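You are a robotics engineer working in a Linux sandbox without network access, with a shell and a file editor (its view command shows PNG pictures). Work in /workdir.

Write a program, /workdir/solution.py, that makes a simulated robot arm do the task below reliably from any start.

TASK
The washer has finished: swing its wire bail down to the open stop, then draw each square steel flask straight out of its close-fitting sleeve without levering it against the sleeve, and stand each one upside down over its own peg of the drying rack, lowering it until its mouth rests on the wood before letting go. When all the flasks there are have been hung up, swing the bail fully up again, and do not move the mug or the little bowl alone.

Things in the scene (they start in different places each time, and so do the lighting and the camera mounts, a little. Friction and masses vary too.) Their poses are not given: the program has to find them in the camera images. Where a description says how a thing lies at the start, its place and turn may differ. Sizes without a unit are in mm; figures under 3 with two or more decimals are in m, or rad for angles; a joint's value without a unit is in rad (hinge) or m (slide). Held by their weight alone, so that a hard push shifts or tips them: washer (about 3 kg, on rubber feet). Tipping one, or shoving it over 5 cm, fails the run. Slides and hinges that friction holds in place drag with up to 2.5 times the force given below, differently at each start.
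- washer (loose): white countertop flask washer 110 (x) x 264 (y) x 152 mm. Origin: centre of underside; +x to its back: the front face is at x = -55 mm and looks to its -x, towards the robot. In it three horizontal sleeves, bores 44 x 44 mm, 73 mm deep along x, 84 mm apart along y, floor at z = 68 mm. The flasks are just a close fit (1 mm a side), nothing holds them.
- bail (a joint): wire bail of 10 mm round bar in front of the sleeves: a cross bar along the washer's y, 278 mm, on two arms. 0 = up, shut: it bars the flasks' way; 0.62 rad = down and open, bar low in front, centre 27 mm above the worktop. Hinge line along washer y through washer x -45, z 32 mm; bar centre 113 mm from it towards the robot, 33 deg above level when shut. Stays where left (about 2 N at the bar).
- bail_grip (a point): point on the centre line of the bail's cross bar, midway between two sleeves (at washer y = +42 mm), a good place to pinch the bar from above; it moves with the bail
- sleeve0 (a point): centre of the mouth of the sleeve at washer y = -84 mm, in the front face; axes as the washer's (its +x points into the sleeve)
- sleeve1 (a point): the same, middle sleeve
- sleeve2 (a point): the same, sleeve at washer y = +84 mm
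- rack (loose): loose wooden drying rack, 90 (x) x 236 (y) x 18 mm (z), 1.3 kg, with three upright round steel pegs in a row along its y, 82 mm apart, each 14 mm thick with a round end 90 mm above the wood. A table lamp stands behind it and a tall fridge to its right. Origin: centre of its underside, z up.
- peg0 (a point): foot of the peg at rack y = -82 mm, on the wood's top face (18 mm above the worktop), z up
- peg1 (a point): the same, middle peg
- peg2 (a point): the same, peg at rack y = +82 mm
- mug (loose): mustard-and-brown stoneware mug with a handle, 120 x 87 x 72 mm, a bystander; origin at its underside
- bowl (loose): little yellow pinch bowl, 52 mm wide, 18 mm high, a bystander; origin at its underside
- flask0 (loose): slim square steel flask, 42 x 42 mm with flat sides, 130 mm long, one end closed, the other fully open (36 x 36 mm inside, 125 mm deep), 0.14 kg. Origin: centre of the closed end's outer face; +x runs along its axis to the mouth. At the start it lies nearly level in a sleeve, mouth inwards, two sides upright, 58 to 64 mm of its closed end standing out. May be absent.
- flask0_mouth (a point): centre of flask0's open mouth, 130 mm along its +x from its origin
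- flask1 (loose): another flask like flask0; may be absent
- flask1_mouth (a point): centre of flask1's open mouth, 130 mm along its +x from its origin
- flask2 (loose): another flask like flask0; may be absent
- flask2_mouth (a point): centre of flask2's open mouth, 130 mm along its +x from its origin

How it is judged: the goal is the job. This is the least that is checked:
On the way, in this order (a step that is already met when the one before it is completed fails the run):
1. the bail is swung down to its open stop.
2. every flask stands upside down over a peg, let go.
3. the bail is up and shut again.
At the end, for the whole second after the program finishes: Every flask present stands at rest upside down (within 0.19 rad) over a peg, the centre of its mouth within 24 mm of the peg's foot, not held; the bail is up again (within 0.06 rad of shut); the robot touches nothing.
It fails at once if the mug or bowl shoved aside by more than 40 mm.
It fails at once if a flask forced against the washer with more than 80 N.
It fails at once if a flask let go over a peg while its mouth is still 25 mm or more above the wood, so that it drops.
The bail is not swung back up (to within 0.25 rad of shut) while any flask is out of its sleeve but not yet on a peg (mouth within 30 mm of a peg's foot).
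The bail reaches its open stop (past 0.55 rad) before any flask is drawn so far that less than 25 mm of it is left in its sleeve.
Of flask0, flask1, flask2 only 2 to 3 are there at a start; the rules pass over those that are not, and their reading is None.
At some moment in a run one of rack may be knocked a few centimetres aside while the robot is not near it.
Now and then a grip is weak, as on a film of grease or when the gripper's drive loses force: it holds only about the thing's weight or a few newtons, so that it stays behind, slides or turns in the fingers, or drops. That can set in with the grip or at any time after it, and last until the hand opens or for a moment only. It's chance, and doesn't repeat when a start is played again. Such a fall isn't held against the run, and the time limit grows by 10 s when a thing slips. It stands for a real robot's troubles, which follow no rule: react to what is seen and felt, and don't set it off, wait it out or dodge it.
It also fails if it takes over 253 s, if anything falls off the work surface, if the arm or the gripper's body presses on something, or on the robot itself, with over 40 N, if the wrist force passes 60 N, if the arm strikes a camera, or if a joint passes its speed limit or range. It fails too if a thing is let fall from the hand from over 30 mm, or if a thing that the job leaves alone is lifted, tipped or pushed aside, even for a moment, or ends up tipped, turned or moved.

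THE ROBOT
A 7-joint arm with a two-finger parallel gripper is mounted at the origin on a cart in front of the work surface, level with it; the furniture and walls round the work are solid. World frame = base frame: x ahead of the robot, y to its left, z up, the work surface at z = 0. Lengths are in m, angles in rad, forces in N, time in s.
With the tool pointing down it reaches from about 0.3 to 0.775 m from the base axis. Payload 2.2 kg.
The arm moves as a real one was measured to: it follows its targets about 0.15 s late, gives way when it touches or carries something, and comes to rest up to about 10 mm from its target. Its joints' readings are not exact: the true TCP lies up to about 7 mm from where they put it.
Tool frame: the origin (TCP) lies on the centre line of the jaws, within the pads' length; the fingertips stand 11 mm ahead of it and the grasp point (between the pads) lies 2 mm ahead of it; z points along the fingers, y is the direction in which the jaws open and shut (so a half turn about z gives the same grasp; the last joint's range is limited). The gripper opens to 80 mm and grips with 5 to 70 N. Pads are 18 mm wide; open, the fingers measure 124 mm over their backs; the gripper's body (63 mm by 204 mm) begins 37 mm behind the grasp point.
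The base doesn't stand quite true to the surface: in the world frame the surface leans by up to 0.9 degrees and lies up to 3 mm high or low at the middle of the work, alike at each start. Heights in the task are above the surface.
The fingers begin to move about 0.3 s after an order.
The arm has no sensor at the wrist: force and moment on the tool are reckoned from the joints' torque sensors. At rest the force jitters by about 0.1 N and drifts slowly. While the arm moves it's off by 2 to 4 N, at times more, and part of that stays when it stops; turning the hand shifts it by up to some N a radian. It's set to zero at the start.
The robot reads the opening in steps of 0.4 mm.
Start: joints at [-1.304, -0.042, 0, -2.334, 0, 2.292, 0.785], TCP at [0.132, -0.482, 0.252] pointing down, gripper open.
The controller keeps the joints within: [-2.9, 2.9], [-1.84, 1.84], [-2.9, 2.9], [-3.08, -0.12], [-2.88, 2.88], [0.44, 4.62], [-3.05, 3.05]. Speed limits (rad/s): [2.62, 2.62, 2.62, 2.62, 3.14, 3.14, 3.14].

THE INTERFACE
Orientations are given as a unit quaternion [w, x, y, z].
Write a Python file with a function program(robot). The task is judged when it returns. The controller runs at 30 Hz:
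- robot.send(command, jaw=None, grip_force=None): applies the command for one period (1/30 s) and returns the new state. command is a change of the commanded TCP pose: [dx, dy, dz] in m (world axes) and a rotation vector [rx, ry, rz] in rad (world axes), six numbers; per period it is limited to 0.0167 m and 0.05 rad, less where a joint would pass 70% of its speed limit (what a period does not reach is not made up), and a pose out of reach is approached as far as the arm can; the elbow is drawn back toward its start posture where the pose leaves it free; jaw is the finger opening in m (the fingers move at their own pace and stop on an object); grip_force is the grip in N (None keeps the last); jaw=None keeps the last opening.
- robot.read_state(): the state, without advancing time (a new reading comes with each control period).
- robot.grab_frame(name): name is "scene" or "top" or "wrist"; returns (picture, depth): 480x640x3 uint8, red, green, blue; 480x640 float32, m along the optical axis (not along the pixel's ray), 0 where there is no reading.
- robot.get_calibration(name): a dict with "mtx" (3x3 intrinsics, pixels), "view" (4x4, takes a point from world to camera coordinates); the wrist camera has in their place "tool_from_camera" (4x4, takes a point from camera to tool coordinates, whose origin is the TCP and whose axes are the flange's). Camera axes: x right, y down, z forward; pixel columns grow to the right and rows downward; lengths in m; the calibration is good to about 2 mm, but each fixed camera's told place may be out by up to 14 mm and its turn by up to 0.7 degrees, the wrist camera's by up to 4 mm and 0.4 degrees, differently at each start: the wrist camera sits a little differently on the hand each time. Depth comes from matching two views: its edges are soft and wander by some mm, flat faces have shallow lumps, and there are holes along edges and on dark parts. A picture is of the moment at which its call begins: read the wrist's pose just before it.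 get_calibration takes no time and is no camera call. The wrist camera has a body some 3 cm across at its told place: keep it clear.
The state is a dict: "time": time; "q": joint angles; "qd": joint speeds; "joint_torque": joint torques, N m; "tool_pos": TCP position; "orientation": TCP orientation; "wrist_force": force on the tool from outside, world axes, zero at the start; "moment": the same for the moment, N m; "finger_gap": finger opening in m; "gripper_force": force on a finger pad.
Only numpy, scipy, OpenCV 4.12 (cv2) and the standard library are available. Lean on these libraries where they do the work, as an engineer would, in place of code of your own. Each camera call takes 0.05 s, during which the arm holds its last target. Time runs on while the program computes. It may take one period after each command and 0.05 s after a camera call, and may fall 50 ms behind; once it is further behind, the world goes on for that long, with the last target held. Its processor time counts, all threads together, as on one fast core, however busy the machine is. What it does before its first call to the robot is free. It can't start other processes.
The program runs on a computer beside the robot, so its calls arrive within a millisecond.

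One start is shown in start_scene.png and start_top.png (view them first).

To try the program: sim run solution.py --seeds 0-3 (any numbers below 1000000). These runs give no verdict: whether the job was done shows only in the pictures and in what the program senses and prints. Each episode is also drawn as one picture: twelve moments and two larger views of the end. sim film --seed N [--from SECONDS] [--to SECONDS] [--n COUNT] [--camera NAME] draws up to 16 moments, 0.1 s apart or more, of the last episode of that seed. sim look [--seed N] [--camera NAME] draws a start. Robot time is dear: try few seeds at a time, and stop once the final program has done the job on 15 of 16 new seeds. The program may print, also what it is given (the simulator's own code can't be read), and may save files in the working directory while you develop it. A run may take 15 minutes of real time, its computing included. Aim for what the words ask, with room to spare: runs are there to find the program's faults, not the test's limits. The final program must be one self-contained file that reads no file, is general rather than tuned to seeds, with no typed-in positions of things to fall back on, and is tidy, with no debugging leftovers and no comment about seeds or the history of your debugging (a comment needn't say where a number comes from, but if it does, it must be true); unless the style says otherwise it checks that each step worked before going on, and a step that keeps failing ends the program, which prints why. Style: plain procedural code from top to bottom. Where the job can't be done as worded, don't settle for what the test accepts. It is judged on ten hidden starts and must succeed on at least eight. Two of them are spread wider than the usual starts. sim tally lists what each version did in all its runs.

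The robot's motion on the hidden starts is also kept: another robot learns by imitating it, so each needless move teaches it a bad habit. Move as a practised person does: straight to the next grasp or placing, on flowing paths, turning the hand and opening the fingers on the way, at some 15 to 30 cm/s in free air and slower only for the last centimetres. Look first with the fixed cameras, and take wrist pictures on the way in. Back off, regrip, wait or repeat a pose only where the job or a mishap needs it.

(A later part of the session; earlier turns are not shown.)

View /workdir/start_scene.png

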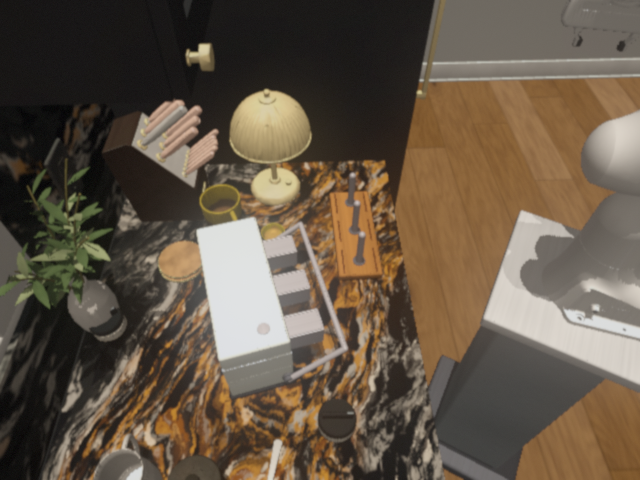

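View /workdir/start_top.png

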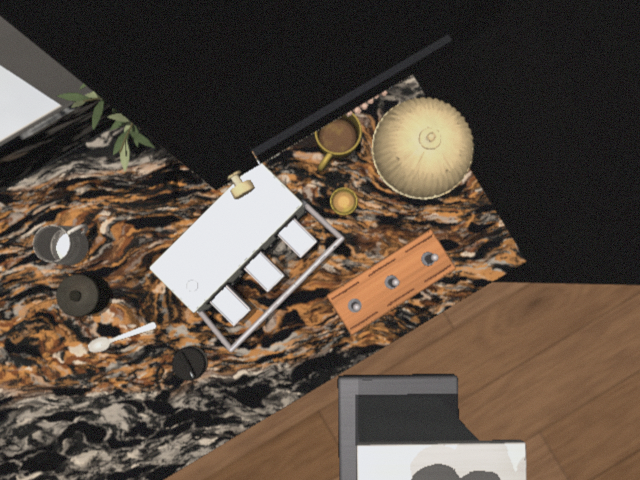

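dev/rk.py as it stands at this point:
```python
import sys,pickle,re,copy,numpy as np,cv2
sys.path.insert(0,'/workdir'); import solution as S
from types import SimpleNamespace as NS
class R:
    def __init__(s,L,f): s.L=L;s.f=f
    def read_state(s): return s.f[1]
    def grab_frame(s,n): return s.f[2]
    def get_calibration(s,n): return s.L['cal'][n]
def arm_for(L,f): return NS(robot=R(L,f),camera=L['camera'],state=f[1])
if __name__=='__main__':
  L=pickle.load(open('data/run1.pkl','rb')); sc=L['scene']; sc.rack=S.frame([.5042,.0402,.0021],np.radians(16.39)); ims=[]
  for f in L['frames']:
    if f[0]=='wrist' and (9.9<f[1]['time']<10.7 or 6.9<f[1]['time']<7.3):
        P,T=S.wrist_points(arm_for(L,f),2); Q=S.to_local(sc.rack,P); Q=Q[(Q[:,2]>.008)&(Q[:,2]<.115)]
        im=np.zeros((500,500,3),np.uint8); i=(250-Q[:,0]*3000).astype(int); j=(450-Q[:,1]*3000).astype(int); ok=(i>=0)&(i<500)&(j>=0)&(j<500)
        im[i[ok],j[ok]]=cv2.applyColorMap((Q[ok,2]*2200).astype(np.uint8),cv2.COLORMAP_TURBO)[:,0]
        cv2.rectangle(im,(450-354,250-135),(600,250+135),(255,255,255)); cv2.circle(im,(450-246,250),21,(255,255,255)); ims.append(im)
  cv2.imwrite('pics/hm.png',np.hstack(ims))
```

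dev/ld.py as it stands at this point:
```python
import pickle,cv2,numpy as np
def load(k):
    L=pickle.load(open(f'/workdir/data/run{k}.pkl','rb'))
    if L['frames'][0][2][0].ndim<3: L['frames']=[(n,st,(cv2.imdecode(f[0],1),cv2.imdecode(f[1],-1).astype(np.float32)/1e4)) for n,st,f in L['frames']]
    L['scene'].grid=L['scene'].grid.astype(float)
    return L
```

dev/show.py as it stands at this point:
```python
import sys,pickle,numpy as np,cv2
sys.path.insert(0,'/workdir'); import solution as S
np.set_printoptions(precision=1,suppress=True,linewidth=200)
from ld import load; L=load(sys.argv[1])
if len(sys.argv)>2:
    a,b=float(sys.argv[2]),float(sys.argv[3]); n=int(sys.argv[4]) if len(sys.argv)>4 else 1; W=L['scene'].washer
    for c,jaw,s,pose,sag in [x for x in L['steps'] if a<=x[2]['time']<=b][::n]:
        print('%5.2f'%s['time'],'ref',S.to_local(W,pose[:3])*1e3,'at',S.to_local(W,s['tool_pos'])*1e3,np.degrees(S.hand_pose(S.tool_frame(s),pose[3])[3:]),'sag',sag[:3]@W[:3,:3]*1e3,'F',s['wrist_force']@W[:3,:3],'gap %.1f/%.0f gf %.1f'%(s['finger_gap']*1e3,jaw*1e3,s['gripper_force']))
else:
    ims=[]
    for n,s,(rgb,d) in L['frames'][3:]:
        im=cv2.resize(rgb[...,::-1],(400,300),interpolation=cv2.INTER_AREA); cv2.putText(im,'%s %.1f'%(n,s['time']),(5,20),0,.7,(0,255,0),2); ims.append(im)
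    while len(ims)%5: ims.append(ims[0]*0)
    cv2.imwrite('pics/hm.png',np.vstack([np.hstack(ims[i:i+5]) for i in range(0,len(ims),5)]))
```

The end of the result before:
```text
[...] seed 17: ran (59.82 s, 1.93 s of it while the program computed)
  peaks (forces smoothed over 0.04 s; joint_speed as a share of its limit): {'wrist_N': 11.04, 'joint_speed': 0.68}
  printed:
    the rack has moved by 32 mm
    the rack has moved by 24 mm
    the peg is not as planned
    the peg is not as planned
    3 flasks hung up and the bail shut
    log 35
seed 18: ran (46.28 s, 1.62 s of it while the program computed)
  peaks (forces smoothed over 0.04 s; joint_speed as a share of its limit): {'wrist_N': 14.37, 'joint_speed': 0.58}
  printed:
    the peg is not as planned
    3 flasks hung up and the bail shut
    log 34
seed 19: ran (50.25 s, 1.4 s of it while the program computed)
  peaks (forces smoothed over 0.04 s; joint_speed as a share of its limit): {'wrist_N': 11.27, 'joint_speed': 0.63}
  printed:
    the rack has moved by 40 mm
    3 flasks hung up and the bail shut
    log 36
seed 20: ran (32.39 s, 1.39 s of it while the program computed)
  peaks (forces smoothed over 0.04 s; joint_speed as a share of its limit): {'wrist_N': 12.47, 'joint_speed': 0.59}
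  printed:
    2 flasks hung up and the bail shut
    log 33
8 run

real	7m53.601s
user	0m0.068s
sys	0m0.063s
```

```bash
cd /workdir && for k in 35 34; do echo == $k; grep -vE "see_held|see_sleeve|see_washer" data/run$k.txt | head -120; done; ls -t pics | head -9; python3 dev/t7.py 29,30,31,32,33,34,35,36 | grep -E "angle -?0.0" | tail -30
```

```text
== 35
  0.0-  0.0 w  2 start_arm [6ms] 
  0.0-  0.0 w 10 survey [1197ms] W 549.9 335.7 0.0 y5.37 R 515.2 29.9 0.0 y14.80 [0, 1, 2]
  3.8-  3.8 w 23 see_rack [12ms] True 520.8 20.5 3.1 y14.43
  6.1-  6.1 w 33 see_bail [24ms] True 0.620
  0.0-  6.1 w 33 open_bail [1556ms] True
  6.1-  6.1 w 33 choose_peg [156ms] 0
  6.1-  6.1 w 34 plan_grasp [505ms] lean 25 cost 12.2
  6.1-  8.6 w 42 reach_for_flask [978ms] miss [ 4.  3. -2. 13.  1. -3.]
  8.8-  8.8 w 44 check_rack [74ms] True 520.8 20.5 3.1 y14.43
  8.8-  8.8 w 45 plan_carry [301ms] peg 0 yaw 143 cost 8.9
 11.2- 11.2 w 57 see_rack [4ms] True 521.2 24.5 2.0 y14.43
 12.8- 12.8 w 63 see_rack [4ms] True 522.7 22.7 3.2 y14.30
 13.2- 13.2 w 65 see_rack [4ms] True 522.1 22.9 3.4 y14.55
 13.8- 13.8 w 68 see_rack [8ms] True 522.1 22.9 3.4 y14.55
  9.2- 14.1 w 68 carry [1055ms] arrived
 14.1- 14.1 w 70 check_rack [74ms] True 522.1 22.9 3.4 y14.55
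 15.8- 15.8 w 74 peg_outside [21ms] False
 15.8- 15.8 w 76 check_rack [80ms] True 522.1 22.9 3.4 y14.55
 14.1- 15.8 w 76 lower_onto_peg [376ms] True h -2.3 F [ 1.4 -3.7  3.9]
  8.6- 15.8 w 76 hang_flask [1874ms] True
 15.9- 15.9 w 77 choose_peg [44ms] 1
 15.9- 15.9 w 77 plan_grasp [404ms] lean 25 cost 12.8
 15.9- 20.9 w 91 reach_for_flask [1259ms] miss [ 3.  0. -2.  2. -4. -4.]
 21.2- 21.2 w 94 check_rack [113ms] False 502.7 -2.7 3.4 y15.51
 21.2- 21.2 w 94 plan_carry [416ms] peg 1 yaw 142 cost 7.9
 23.3- 23.3 w101 see_rack [0ms] True 502.7 -2.7 3.4 y15.51
 24.6- 24.6 w109 see_rack [4ms] True 505.7 1.0 2.7 y15.02
 24.9- 24.9 w111 see_rack [4ms] True 506.7 1.0 2.9 y15.36
 25.8- 25.8 w115 see_rack [4ms] True 506.7 1.0 2.9 y15.36
 21.5- 26.1 w116 carry [1018ms] arrived
 26.1- 26.1 w118 check_rack [116ms] True 506.7 1.0 2.9 y15.36
 27.7- 27.7 w125 peg_outside [34ms] False
 27.7- 27.7 w126 check_rack [112ms] True 506.7 1.0 2.9 y15.36
 26.1- 27.7 w126 lower_onto_peg [522ms] True h -2.4 F [ 0.9 -1.2  4.2]
 20.9- 27.7 w126 hang_flask [2130ms] True
 27.9- 27.9 w127 choose_peg [0ms] 2
 27.9- 27.9 w127 plan_grasp [511ms] lean 41 cost 11.5
 27.9- 33.1 w142 reach_for_flask [1482ms] miss [  3.   1.  -1.   3.  -6. -10.]
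 33.4- 33.4 w144 check_rack [72ms] True 506.7 1.0 2.9 y15.36
 33.4- 33.4 w145 plan_carry [312ms] peg 2 yaw 102 cost 6.6
 35.4- 35.4 w153 see_rack [0ms] True 506.7 1.0 2.9 y15.36
 36.6- 36.6 w157 see_rack [4ms] True 506.8 1.4 2.6 y15.36
 36.9- 36.9 w160 see_rack [0ms] True 506.8 0.9 2.8 y15.36
 37.3- 37.3 w162 see_rack [4ms] True 506.8 0.9 2.8 y15.36
 33.7- 37.5 w163 carry [887ms] arrived
 37.5- 37.5 w165 check_rack [118ms] True 506.8 0.9 2.8 y15.36
 39.2- 39.2 w171 peg_outside [38ms] False
 39.2- 39.2 w173 check_rack [106ms] False 495.6 22.2 2.8 y14.40
 37.5- 39.2 w173 lower_onto_peg [523ms] False h -2.1 F [-2.  -3.6 12.2]
 39.4- 39.4 w175 check_rack [107ms] True 495.6 22.2 2.8 y14.40
 39.4- 39.4 w175 plan_carry [460ms] peg 2 yaw 158 cost 7.0
 40.0- 40.0 w178 see_rack [4ms] True 495.6 22.2 2.8 y14.40
 41.4- 41.4 w182 see_rack [4ms] False 504.2 -0.1 1.0 y14.40
 39.4- 41.4 w182 carry [542ms] rack
 41.5- 41.5 w184 check_rack [104ms] True 504.2 -0.1 1.0 y14.40
 41.5- 41.5 w185 plan_carry [496ms] peg 2 yaw 172 cost 4.1
 41.8- 41.8 w187 see_rack [0ms] True 504.3 0.6 1.3 y14.40
 42.0- 42.0 w188 see_rack [0ms] True 506.0 0.5 1.4 y14.40
 42.1- 42.1 w190 see_rack [0ms] True 503.6 -0.2 1.2 y14.40
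 43.4- 43.4 w194 see_rack [0ms] True 503.6 -0.2 1.2 y14.40
 41.5- 43.7 w195 carry [639ms] arrived
 43.7- 43.7 w196 check_rack [125ms] True 503.6 -0.2 1.2 y14.40
 45.3- 45.3 w201 peg_outside [37ms] False
 45.3- 45.3 w203 check_rack [97ms] True 503.6 -0.2 1.2 y14.40
 43.7- 45.3 w203 lower_onto_peg [515ms] True h -0.8 F [-2.2 -2.1 11.3]
 33.1- 45.3 w203 hang_flask [4754ms] True
 48.5- 48.5 w211 see_bail [15ms] True 0.530
 49.4- 49.4 w215 check_rack [120ms] True 503.6 -0.2 1.2 y14.40
 52.3- 52.3 w223 see_bail [40ms] True 0.030
 52.3- 52.3 w223 see_bail [40ms] True 0.030
 45.4- 52.3 w223 shut_bail [1995ms] False
 53.9- 53.9 w228 see_bail [28ms] True 0.030
 54.7- 54.7 w231 check_rack [97ms] True 503.6 -0.2 1.2 y14.40
 58.2- 58.2 w241 see_bail [44ms] True 0.000
 58.2- 58.2 w241 see_bail [40ms] True 0.000
 52.3- 58.2 w241 shut_bail [1752ms] True
== 34
  0.0-  0.0 w  2 start_arm [6ms] 
  0.0-  0.0 w 10 survey [1246ms] W 556.7 360.5 0.0 y26.24 R 460.8 31.1 0.0 y27.55 [0, 1, 2]
  3.8-  3.8 w 25 see_rack [8ms] True 462.7 26.8 2.5 y25.51
  5.9-  5.9 w 35 see_bail [20ms] True 0.620
  0.0-  5.9 w 35 open_bail [1441ms] True
  5.9-  5.9 w 35 choose_peg [156ms] 0
  5.9-  5.9 w 35 plan_grasp [459ms] lean 17 cost 9.9
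  5.9-  7.9 w 42 reach_for_flask [833ms] miss [-1.  1. -1. -2.  6.  4.]
  8.2-  8.2 w 45 check_rack [98ms] True 462.7 26.8 2.5 y25.51
  8.2-  8.2 w 45 plan_carry [434ms] peg 0 yaw 147 cost 7.8
 10.1- 10.1 w 55 see_rack [0ms] True 463.2 28.2 0.7 y25.51
 10.8- 10.8 w 58 see_rack [4ms] True 463.3 28.4 2.2 y25.83
 11.0- 11.0 w 61 see_rack [4ms] True 464.5 28.5 2.5 y25.20
 12.4- 12.4 w 65 see_rack [4ms] True 464.5 28.5 2.5 y25.20
  8.5- 12.7 w 65 carry [833ms] arrived
 12.7- 12.7 w 69 check_rack [72ms] True 464.5 28.5 2.5 y25.20
 14.4- 14.4 w 74 peg_outside [35ms] False
 14.4- 14.4 w 78 check_rack [79ms] True 464.5 28.5 2.5 y25.20
 12.7- 14.4 w 78 lower_onto_peg [393ms] True h -2.2 F [ 6.7 -2.9  2.4]
  7.9- 14.4 w 78 hang_flask [1821ms] True
 14.5- 14.5 w 78 choose_peg [38ms] 1
 14.5- 14.5 w 78 plan_grasp [383ms] lean 25 cost 10.9
 14.5- 19.2 w 92 reach_for_flask [1205ms] miss [ 1.  3. -1.  5.  0. -8.]
 19.4- 19.4 w 95 check_rack [69ms] True 464.5 28.5 2.5 y25.20
 19.4- 19.4 w 95 plan_carry [427ms] peg 1 yaw 82 cost 6.1
 21.4- 21.4 w106 see_rack [4ms] True 464.5 28.5 2.5 y25.20
 22.2- 22.2 w110 see_rack [4ms] False 492.5 30.9 1.8 y25.10
 19.8- 22.2 w110 carry [563ms] rack
 22.3- 22.3 w114 check_rack [96ms] True 492.5 30.9 1.8 y25.10
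 22.3- 22.3 w115 plan_carry [483ms] peg 1 yaw 149 cost 4.6
 22.9- 22.9 w119 see_rack [4ms] True 493.1 30.8 2.6 y24.81
 23.2- 23.2 w122 see_rack [4ms] True 493.4 30.6 2.8 y25.10
 23.7- 23.7 w126 see_rack [4ms] True 493.7 30.2 3.0 y24.73
 25.0- 25.0 w131 see_rack [8ms] True 493.7 30.2 3.0 y24.73
 22.3- 25.3 w131 carry [736ms] arrived
 25.3- 25.3 w135 check_rack [107ms] True 493.7 30.2 3.0 y24.73
 27.0- 27.0 w140 peg_outside [34ms] False
 27.0- 27.0 w142 check_rack [116ms] True 493.7 30.2 3.0 y24.73
 25.3- 27.0 w142 lower_onto_peg [512ms] True h -4.1 F [3.9 0.7 2.1]
 19.2- 27.0 w142 hang_flask [2958ms] True
 27.1- 27.1 w142 choose_peg [0ms] 2
 27.1- 27.1 w143 plan_grasp [533ms] lean 25 cost 10.5
 27.1- 31.8 w157 reach_for_flask [1362ms] miss [ 1.  3. -3. -3. -5. -6.]
 32.0- 32.0 w162 check_rack [115ms] True 493.7 30.2 3.0 y24.73
 32.0- 32.0 w162 plan_carry [455ms] peg 2 yaw 98 cost 6.2
 34.0- 34.0 w169 see_rack [0ms] True 493.7 30.2 3.0 y24.73
 35.0- 35.0 w174 see_rack [4ms] True 493.0 31.5 2.3 y24.73
 35.3- 35.3 w177 see_rack [4ms] True 493.1 30.8 3.1 y24.73
 35.7- 35.7 w179 see_rack [4ms] True 493.1 30.8 3.1 y24.73
 32.4- 36.0 w182 carry [950ms] arrived
 36.0- 36.0 w185 check_rack [94ms] True 493.1 30.8 3.1 y24.73
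 37.7- 37.7 w191 peg_outside [35ms] False
 37.7- 37.7 w192 check_rack [120ms] True 493.1 30.8 3.1 y24.73
 36.0- 37.7 w192 lower_onto_peg [528ms] True h -4.4 F [ 0.6 -6.6  9.3]
 31.8- 37.7 w192 hang_flask [2116ms] True
 40.4- 40.4 w201 see_bail [29ms] True 0.620
 41.2- 41.2 w206 check_rack [111ms] True 493.1 30.8 3.1 y24.73
 44.7- 44.7 w216 see_bail [40ms] True 0.000
 44.7- 44.7 w217 see_bail [39ms] True 0.000
 37.8- 44.7 w217 shut_bail [2159ms] True
film_78_20.png
film_78_19.png
film_78_18.png
film_78_17.png
film_78_14.png
film_78_11.png
film_78_7.png
film_78_0.png
hm.png
  t  3.1 v [-0.  -0.   0.5  0.6  0.1  0. ] n top/ground/front 0 7622 0 top 0.0 bar r 114.7 angle 0.035 392 []
  t  3.8 v [ 38.  -30.1   0.4   0.4   0.2   1.6] n top/ground/front 288 8280 1595 top 152.9 bar r 111.9 angle 0.021 763 []
  t 42.0 v [-0.3 -0.  -0.4 -0.   0.  -0. ] n top/ground/front 4 17556 5093 top 152.7 bar r 114.1 angle -0.006 587 ['0.000', '0.000']
  t  3.2 v [ 0.6 -3.6  0.2  0.  -0.3 -0.1] n top/ground/front 0 8051 265 top 0.0 bar r 112.3 angle 0.002 644 []
  t  3.6 v [ 3.7 -4.6 -0.4 -0.  -0.2  0.4] n top/ground/front 73 7504 2636 top 151.6 bar r 113.0 angle 0.006 795 []
  t 45.3 v [-0.3  0.2 -0.9 -0.   0.1  0.1] n top/ground/front 1 12447 5316 top 151.6 bar r 113.1 angle -0.005 582 ['0.000', '0.000']
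  t  3.7 v [-0.8 -1.9 -0.1  0.1  0.4 -0.1] n top/ground/front 0 11430 2636 top 0.0 bar r 113.4 angle 0.026 762 []
  t 46.6 v [-0.2 -0.   0.2 -0.1  0.2 -0.1] n top/ground/front 287 14874 7223 top 152.4 bar r 113.2 angle -0.006 1047 ['0.000', '0.000']
  t  3.0 v [ 0.  -0.  -1.8 -1.4  0.4 -0. ] n top/ground/front 0 8577 0 top 0.0 bar r 116.3 angle 0.011 298 []
  t  3.7 v [ 29.5 -48.2   0.2  -2.    0.1   0. ] n top/ground/front 0 12475 2096 top 0.0 bar r 111.8 angle -0.013 741 []
  t 42.0 v [-0.3  0.4  1.8  0.   0.   0.1] n top/ground/front 78 18975 4938 top 153.1 bar r 113.8 angle -0.008 569 ['0.000', '0.000']
  t  4.0 v [ 1.5 -5.1  0.1  0.2  0.3  0.5] n top/ground/front 0 13214 2099 top 0.0 bar r 113.6 angle 0.009 803 []
  t 30.9 v [ 0.2 -0.   0.9 -0.   0.   0.2] n top/ground/front 76 18843 5205 top 153.1 bar r 113.9 angle -0.007 580 ['0.000', '0.000']
  t  3.8 v [ 3.1 -7.4 -0.3 -0.4  0.   0.1] n top/ground/front 714 12018 2205 top 151.8 bar r 112.9 angle 0.035 852 []
  t 44.7 v [-1.7  3.1 -0.2 -0.   0.1 -0.1] n top/ground/front 73 16651 6865 top 151.7 bar r 112.9 angle -0.004 926 ['0.000', '0.000']
  t  3.8 v [ 0.3 -6.4 -0.  -0.6  0.1  0.1] n top/ground/front 0 11388 2975 top 0.0 bar r 113.0 angle 0.031 839 []
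  t 52.3 v [-0.7  5.8  0.2 -0.   0.1  0. ] n top/ground/front 228 15968 6801 top 152.0 bar r 113.2 angle 0.035 930 ['0.030', '0.030']
  t 53.9 v [ 0.   3.4  0.5 -0.  -0.   0.1] n top/ground/front 35 15956 6616 top 152.0 bar r 113.2 angle 0.034 926 ['0.030']
  t 58.2 v [-0.4  2.9  0.1  0.   0.1  0.1] n top/ground/front 165 15928 7143 top 152.1 bar r 113.1 angle -0.005 1012 ['0.000', '0.000']
  t  2.6 v [-0.9 -7.2 -1.6 -1.7 -1.   4.3] n top/ground/front 0 4580 149 top 0.0 bar r 113.3 angle 0.004 94 []
  t  3.6 v [  9.4 -39.2   1.4  -0.2  -1.9   0.2] n top/ground/front 2487 6473 740 top 151.3 bar r 110.1 angle -0.015 779 []
  t 48.7 v [ 0.   0.  -2.2 -0.  -0.   0. ] n top/ground/front 485 15752 3455 top 152.6 bar r 113.9 angle -0.005 382 ['0.000', '0.000']
```

View /workdir/pics/film_78_17.png

```bash
cd /workdir && python3 dev/show.py 35 37.5 39.3 2; python3 dev/show.py 35 48.3 52.4 3; grep -E "see_washer" data/run35.txt; cat > dev/t13.py <<'E'
from rk import *
from ld import load
L=load(35); sc=L['scene']; ims=[]; rack=S.frame([.5068,.0009,.0028],np.radians(15.36))
for f in [f for f in L['frames'] if f[0]=='top' and 27<f[1]['time']<46]:
    h=S.height_map(S.fixed_points(arm_for(L,f),'top')+sc.shifts['top']); v=S.rack_votes(h)
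    im=np.dstack([(v<0)*120,(v>0)*255,(h>.03)*100]).astype(np.uint8); im[np.abs(S.box_distance(S.to_local(rack,np.dstack([S.MAP_CELLS,v*0])),0,[.09,.236,1]))<.002]=255
    im=cv2.resize(im[50:150,60:170][::-1,::-1],None,fx=3,fy=3,interpolation=0); cv2.putText(im,'%.1f'%f[1]['time'],(0,20),0,.7,(0,255,255)); ims.append(im)
cv2.imwrite('pics/hm.png',np.hstack(ims[:6]))
E
python3 dev/t13.py
```

View /workdir/pics/hm.png

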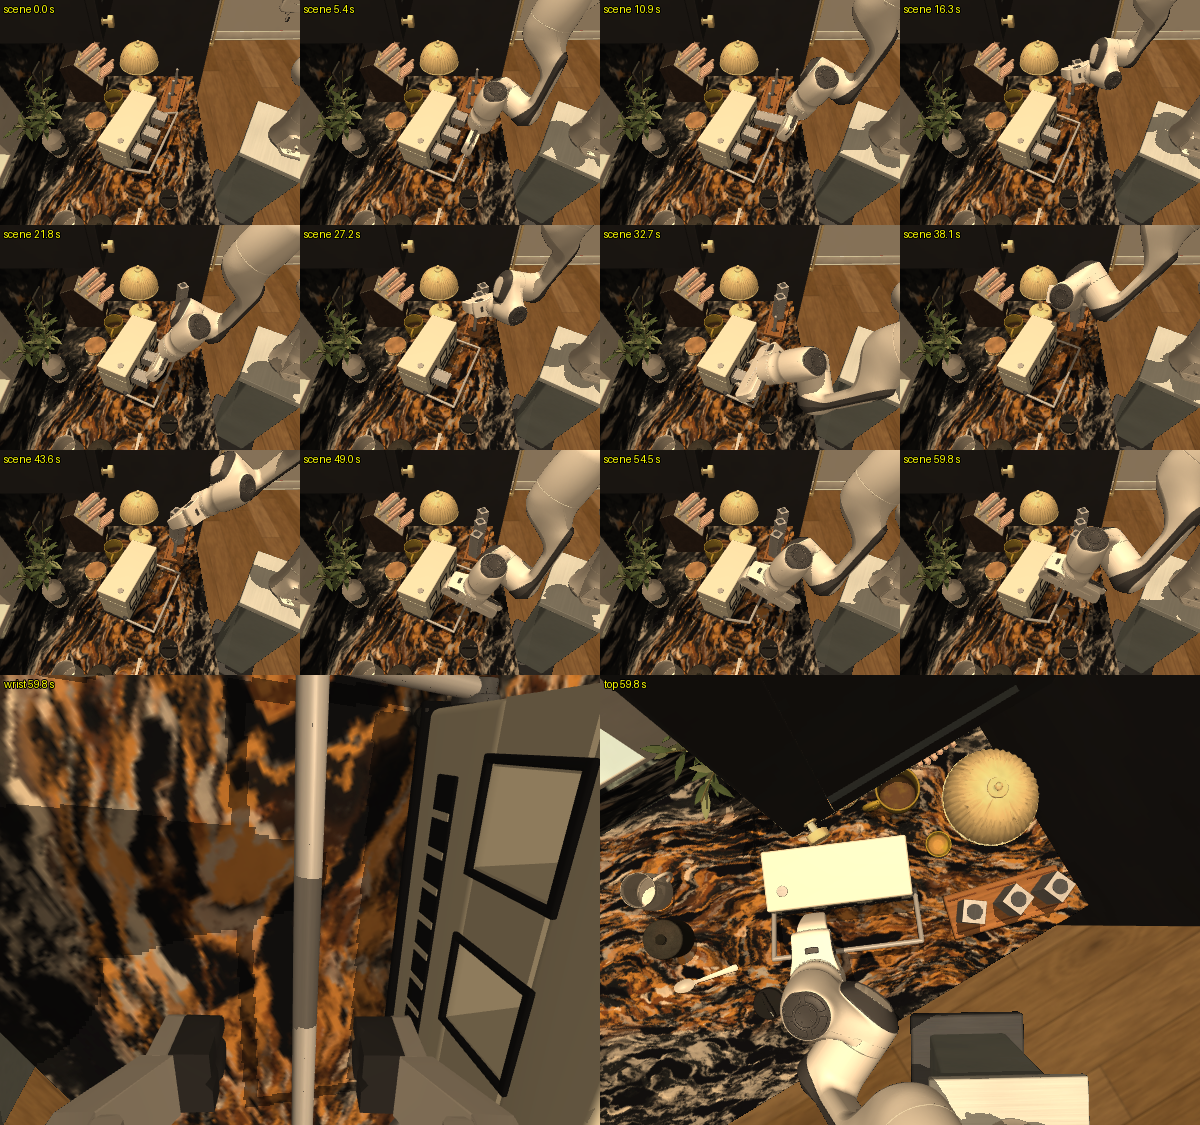

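```text
37.52 ref [ -91.8 -234.8  246.5] at [ -93.8 -231.3  251.5] [101.  -48.1  -0.3] sag [-1.2 -4.9 -4.2] F [ 2.4 -3.   3.6] gap 41.8/0 gf 59.8
37.63 ref [ -91.9 -235.4  239. ] at [ -94.1 -231.6  242.3] [102.2 -48.6  -0.2] sag [-1.6 -4.4 -4. ] F [-0.4 -4.2  0.5] gap 41.8/0 gf 59.8
37.70 ref [ -92.1 -235.4  231.8] at [ -94.  -230.3  235.7] [102.1 -48.9  -0.2] sag [-2.2 -3.3 -3.7] F [ 0.5 -4.3  3.3] gap 41.8/0 gf 59.8
37.77 ref [ -92.2 -235.4  225.1] at [ -94.  -229.9  229.2] [101.9 -49.2  -0.2] sag [-2.6 -2.  -4.1] F [-0.1 -3.1  1.6] gap 41.8/0 gf 59.8
37.83 ref [ -92.4 -235.5  218.7] at [ -93.9 -230.8  222.8] [101.6 -49.5  -0.2] sag [-3.1 -0.8 -4.3] F [ 1.7 -2.4  3.8] gap 41.8/0 gf 59.8
37.90 ref [ -92.6 -235.5  212.5] at [ -93.6 -232.8  216.8] [101.4 -49.6  -0.1] sag [-3.4  0.1 -4.4] F [ 1.1 -3.   2.4] gap 41.8/0 gf 59.8
37.97 ref [ -92.8 -235.5  206.1] at [ -93.1 -235.   211.1] [101.3 -49.6  -0.1] sag [-3.6  0.4 -4.4] F [-0.1 -1.4  3.8] gap 41.8/0 gf 59.8
38.03 ref [ -92.9 -235.6  199.5] at [ -92.4 -236.6  205.3] [101.2 -49.5  -0. ] sag [-3.6  0.3 -4.3] F [ 1.2 -1.1  1.7] gap 41.8/0 gf 59.8
38.10 ref [ -93.1 -235.6  192.3] at [ -92.  -237.3  199.1] [101.2 -49.3  -0. ] sag [-3.4 -0.  -4.1] F [ 1.8 -1.9  2.4] gap 41.8/0 gf 59.8
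38.17 ref [ -93.3 -235.6  184.8] at [ -91.7 -237.2  192.3] [101.3 -49.2   0. ] sag [-3.1 -0.5 -3.7] F [ 2.5 -1.7  0.1] gap 41.8/0 gf 59.8
38.23 ref [ -93.5 -235.7  177. ] at [ -91.9 -236.4  184.6] [101.4 -49.2   0. ] sag [-2.8 -0.7 -3.2] F [-0.  -3.1  3.9] gap 41.8/0 gf 59.8
38.30 ref [ -93.7 -235.7  169.4] at [ -92.4 -235.4  176.2] [101.5 -49.1   0.1] sag [-2.5 -0.8 -2.9] F [ 0.2 -3.7  4.2] gap 41.8/0 gf 59.8
38.37 ref [ -93.9 -235.8  162.4] at [ -93.1 -234.7  167.6] [101.6 -49.2   0.2] sag [-2.3 -0.6 -2.7] F [ 2.2 -3.   3.6] gap 41.8/0 gf 59.8
38.43 ref [ -94.1 -235.8  156.3] at [ -93.8 -234.5  159.7] [101.8 -49.3   0.3] sag [-2.2 -0.3 -2.9] F [ 1.7 -2.   0.7] gap 41.8/0 gf 59.8
38.50 ref [ -94.2 -235.8  151.1] at [ -94.2 -234.7  153. ] [101.9 -49.4   0.3] sag [-2.2 -0.1 -3.3] F [-0.  -2.9  0.2] gap 41.8/0 gf 59.8
38.57 ref [ -94.3 -235.8  146.8] at [ -94.2 -235.1  147.9] [102.  -49.5   0.3] sag [-2.2  0.1 -3.8] F [ 0.8 -1.   0.9] gap 41.8/0 gf 59.8
38.63 ref [ -94.4 -235.8  143.3] at [ -94.  -235.6  144.3] [102.  -49.5   0.2] sag [-2.2  0.3 -4.2] F [ 2.4 -1.9  1. ] gap 41.8/0 gf 59.8
38.70 ref [ -94.5 -235.9  140.4] at [ -93.7 -235.9  141.9] [102.  -49.5   0.1] sag [-2.1  0.3 -4.4] F [ 1.1 -0.2  1.3] gap 41.8/0 gf 59.8
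38.77 ref [ -94.5 -235.9  138.3] at [ -93.6 -236.1  140.1] [101.9 -49.4   0. ] sag [-2.1  0.3 -4.4] F [ 0.1 -1.1  1.6] gap 41.8/0 gf 59.8
38.83 ref [ -94.6 -235.9  136.9] at [ -93.5 -236.1  138.9] [101.9 -49.4  -0. ] sag [-2.1  0.3 -4.4] F [ 0.4 -2.2  1.5] gap 41.8/0 gf 59.8
38.90 ref [ -94.6 -235.9  135.1] at [ -93.6 -236.   138. ] [101.9 -49.3  -0. ] sag [-2.1  0.3 -4.4] F [ 0.1 -2.4  1.4] gap 41.8/0 gf 59.8
38.97 ref [ -94.7 -235.9  133.1] at [ -93.7 -235.9  136.9] [101.9 -49.2  -0.1] sag [-2.1  0.3 -4.4] F [ 0.4 -2.9  2.1] gap 41.8/0 gf 59.8
39.03 ref [ -94.7 -235.9  131.1] at [ -93.9 -235.8  135. ] [101.9 -49.2  -0.1] sag [-2.1  0.3 -4.4] F [ 1.3 -3.1  2.1] gap 41.8/0 gf 59.8
39.10 ref [ -94.1 -235.8  130.9] at [ -93.7 -235.8  133.9] [101.9 -49.3  -0.1] sag [-2.1  0.3 -4.4] F [-1.4 -2.4 11.4] gap 41.8/0 gf 59.9
39.17 ref [ -94.1 -235.8  130.9] at [ -93.5 -235.6  133.9] [102.  -49.3  -0.1] sag [-2.1  0.3 -4.4] F [-2.1 -3.3 12.3] gap 41.8/0 gf 59.9
48.31 ref [-159.1   21.9  125.8] at [-160.4   13.5  131.7] [100.5  -5.8  -3.2] sag [-2.5  2.2 -0.5] F [ 1.2 -2.9  2.6] gap 36.0/36 gf 0.0
48.41 ref [-162.8   37.1  112.5] at [-162.3   31.7  119.1] [98.  -2.3 -4.2] sag [-3.3  2.7 -0.6] F [ 1.2 -2.8  1.6] gap 36.0/36 gf 0.0
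48.51 ref [-165.1   43.6   96. ] at [-163.3   41.7  103.4] [96.  -0.  -5.8] sag [-3.4  3.1 -0.8] F [ 1.8 -4.1  4. ] gap 36.0/36 gf 0.0
48.66 ref [-165.1   43.6   81.8] at [-162.2   38.2   75. ] [95.6 -0.2 -9.7] sag [-2.5  2.3 -1.9] F [ 0.5 -4.5  0.7] gap 36.0/36 gf 0.0
48.76 ref [-163.5   43.5   71.7] at [-161.1   38.3   65.9] [ 95.8  -0.2 -11.8] sag [-1.4  0.1 -6.5] F [ 1.3 -4.6  0.9] gap 36.0/36 gf 0.0
48.86 ref [-162.    43.5   61.4] at [-160.4   42.3   65.2] [ 96.1   0.1 -13.6] sag [-0.4 -1.  -8.7] F [ 0.  -4.5  0.6] gap 36.0/36 gf 0.0
48.96 ref [-160.6   43.4   52.2] at [-160.9   46.    63. ] [ 96.2   0.1 -14.9] sag [ 0.1 -0.7 -7.6] F [-0.1 -3.7  2.8] gap 36.0/36 gf 0.0
49.06 ref [-159.3   43.4   44.3] at [-161.6   46.6   56.2] [ 96.2   0.1 -15.8] sag [-0.2  0.5 -4.9] F [ 2.7 -2.   2.5] gap 36.0/36 gf 0.0
49.16 ref [-158.3   43.4   38.7] at [-161.7   44.5   46.1] [ 96.2   0.  -16.4] sag [-1.   1.3 -2.4] F [ 2.5 -3.4  1.9] gap 36.0/36 gf 0.0
49.26 ref [-157.9   43.3   36.3] at [-160.9   42.6   37.1] [ 96.2   0.1 -17. ] sag [-2.1  1.3 -1.6] F [ 0.3 -2.   2.7] gap 36.0/36 gf 0.0
49.36 ref [-157.8   43.3   35.9] at [-160.    42.7   33.1] [ 96.4   0.1 -17.3] sag [-3.   1.  -2.3] F [ 0.4 -3.5  3.1] gap 36.0/36 gf 0.0
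49.51 ref [-157.8   43.3   35.9] at [-158.2   42.7   34.1] [ 96.5  -0.  -17.7] sag [-3.2  0.9 -2.7] F [ 1.9 -4.9  1.5] gap 36.0/0 gf 0.0
49.61 ref [-157.8   43.3   35.9] at [-157.4   42.5   34.8] [ 96.6  -0.2 -17.9] sag [-3.2  0.9 -2.7] F [ 2.4 -1.9  1.6] gap 36.0/0 gf 0.0
49.71 ref [-157.8   43.3   35.9] at [-157.2   42.8   35.3] [ 96.7  -0.3 -18. ] sag [-3.2  0.9 -2.7] F [ 2.7 -1.1  1.9] gap 34.0/0 gf 0.0
49.81 ref [-157.8   43.3   35.9] at [-157.2   43.    35.7] [ 96.6  -0.3 -18.1] sag [-3.2  0.9 -2.7] F [ 1.7 -1.6  1.1] gap 25.0/0 gf 0.0
49.91 ref [-157.8   43.3   35.9] at [-158.8   43.    35.2] [ 96.4  -0.3 -18. ] sag [-3.2  0.9 -2.7] F [-2.7 -2.4  1.8] gap 15.2/0 gf 1.3
50.01 ref [-157.8   43.3   35.9] at [-161.4   43.1   34.3] [ 96.4  -0.3 -17.9] sag [-3.2  0.9 -2.7] F [-2.1 -2.9  1.6] gap 9.4/0 gf 18.0
50.11 ref [-157.8   43.3   35.9] at [-161.3   43.1   34.4] [ 96.3  -0.3 -17.8] sag [-3.4  0.9 -3.4] F [ 0.  -1.8 -0.7] gap 9.4/0 gf 18.0
50.21 ref [-157.7   43.3   37.1] at [-161.4   43.1   34.5] [ 96.3  -0.4 -17.8] sag [-3.6  0.9 -4.2] F [ 0.3 -2.  -2.9] gap 9.4/0 gf 18.0
50.31 ref [-157.2   43.3   42.2] at [-161.3   43.2   35.2] [ 96.3  -0.4 -17.9] sag [-4.   0.9 -5.3] F [-2.2 -2.7 -3.7] gap 9.4/0 gf 18.0
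50.41 ref [-155.8   43.4   52.3] at [-161.3   43.3   40.3] [ 96.4  -0.5 -18.3] sag [-4.6  0.9 -7.4] F [-3.8 -0.9 -4.9] gap 9.4/0 gf 18.0
50.51 ref [-153.2   43.4   64.7] at [-160.7   43.4   52.6] [ 96.4  -0.6 -19. ] sag [ -5.4   0.9 -10. ] F [-5.1 -4.2 -6.4] gap 9.4/0 gf 18.0
50.61 ref [-149.6   43.4   75.9] at [-157.9   43.3   69.7] [ 96.4  -0.7 -19.8] sag [ -5.9   0.9 -11.8] F [-4.6 -2.4 -2.6] gap 9.4/0 gf 18.0
50.71 ref [-146.1   43.4   84.3] at [-152.9   43.2   86. ] [ 96.5  -0.7 -20.6] sag [ -5.9   0.9 -11.6] F [-3.1 -2.5 -2.1] gap 9.0/0 gf 18.0
50.81 ref [-143.3   43.4   90.2] at [-148.2   43.1   96.6] [ 96.5  -0.5 -21.2] sag [-5.2  0.9 -9.5] F [ 1.3 -1.3 -2.7] gap 9.0/0 gf 18.1
50.91 ref [-146.5   43.    99.7] at [-146.3   43.1  100.2] [ 96.5  -0.3 -21.4] sag [-3.2  0.9 -2.7] F [-0.3 -1.2 -3.1] gap 9.0/36 gf 17.9
51.01 ref [-146.5   43.    99.7] at [-146.6   43.2  100.2] [ 96.5  -0.4 -21.4] sag [-3.2  0.9 -2.7] F [ 6.  -0.9 -4.3] gap 8.6/36 gf 17.7
51.11 ref [-146.5   43.    99.7] at [-146.5   43.2  100.4] [ 96.5  -0.5 -21.5] sag [-3.2  0.9 -2.7] F [ 6.   0.1 -7.9] gap 8.6/36 gf 17.4
51.21 ref [-146.5   43.    99.7] at [-146.6   43.2  100.4] [ 96.6  -0.5 -21.5] sag [-3.2  0.9 -2.7] F [ 0.7 -2.5  0.4] gap 9.8/36 gf 0.0
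51.31 ref [-146.5   43.    99.7] at [-146.3   42.9  100.7] [ 96.6  -0.6 -21.6] sag [-3.2  0.9 -2.7] F [ 0.2 -2.4 -0.4] gap 18.0/36 gf 0.0
51.41 ref [-146.5   43.    99.7] at [-146.    42.7  100.8] [ 96.6  -0.6 -21.6] sag [-3.2  0.9 -2.7] F [ 0.2 -1.9 -0.7] gap 27.8/36 gf 0.0
51.51 ref [-146.5   43.    99.7] at [-146.    42.6  100.8] [ 96.6  -0.7 -21.6] sag [-3.2  0.9 -2.7] F [ 0.8 -1.4 -0.8] gap 34.8/36 gf 0.0
51.61 ref [-146.5   43.    99.7] at [-146.2   42.5  100.8] [ 96.6  -0.7 -21.6] sag [-3.2  0.9 -2.7] F [ 1.2 -1.2 -1.1] gap 36.0/36 gf 0.0
51.71 ref [-146.6   43.    99.9] at [-146.3   42.4  100.8] [ 96.7  -0.7 -21.6] sag [-3.1  0.7 -2.2] F [ 1.7 -0.7 -1.3] gap 36.0/36 gf 0.0
51.81 ref [-147.5   43.1  102.9] at [-146.2   42.2  100.8] [ 96.7  -0.7 -21.6] sag [-3.   0.4 -2. ] F [ 0.9 -0.5 -1.8] gap 36.0/36 gf 0.0
51.91 ref [-149.9   43.1  111.7] at [-146.8   42.6  103. ] [ 96.6  -0.4 -20.8] sag [-2.5  0.2 -2.5] F [ 0.4 -1.1 -1.4] gap 36.0/36 gf 0.0
52.01 ref [-153.    43.2  124.5] at [-149.1   43.3  111.7] [ 96.5  -0.2 -19.1] sag [-1.8  0.1 -4.4] F [ 1.3 -3.7 -1.7] gap 36.0/36 gf 0.0
52.11 ref [-155.6   43.2  137.2] at [-151.2   43.4  128.6] [ 96.4  -0.2 -17.1] sag [-0.9  0.2 -6.1] F [ 1.5 -2.5 -0.9] gap 36.0/36 gf 0.0
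52.21 ref [-157.1   43.3  145.6] at [-153.7   42.6  146.8] [ 96.5  -0.4 -15.3] sag [ 0.2  0.2 -5.8] F [ 2.5 -2.5  1.4] gap 36.0/36 gf 0.0
52.31 ref [-157.6   43.3  148.3] at [-156.5   42.   157.5] [ 96.5  -0.6 -14.2] sag [ 0.9 -0.2 -3.1] F [ 1.7 -2.7  2.6] gap 36.0/36 gf 0.0
  3.8-  3.8 w 23 see_washer [68ms] True 558.1 324.9 4.4 y5.95
  4.2-  4.2 w 26 see_washer [44ms] True 557.8 324.6 4.1 y5.99
  7.8-  7.8 w 40 see_washer [44ms] True 556.6 325.0 3.0 y6.12
 20.2- 20.2 w 89 see_washer [35ms] True 557.1 325.6 3.5 y5.96
 32.5- 32.5 w141 see_washer [36ms] True 555.1 327.6 2.6 y6.12
 48.5- 48.5 w211 see_washer [38ms] True 557.7 327.4 4.4 y5.93
 52.3- 52.3 w223 see_washer [44ms] True 558.1 326.9 4.6 y6.06
 53.9- 53.9 w228 see_washer [36ms] True 558.4 326.4 4.9 y5.98
 58.2- 58.2 w241 see_washer [44ms] True 558.0 326.2 4.5 y5.95
```

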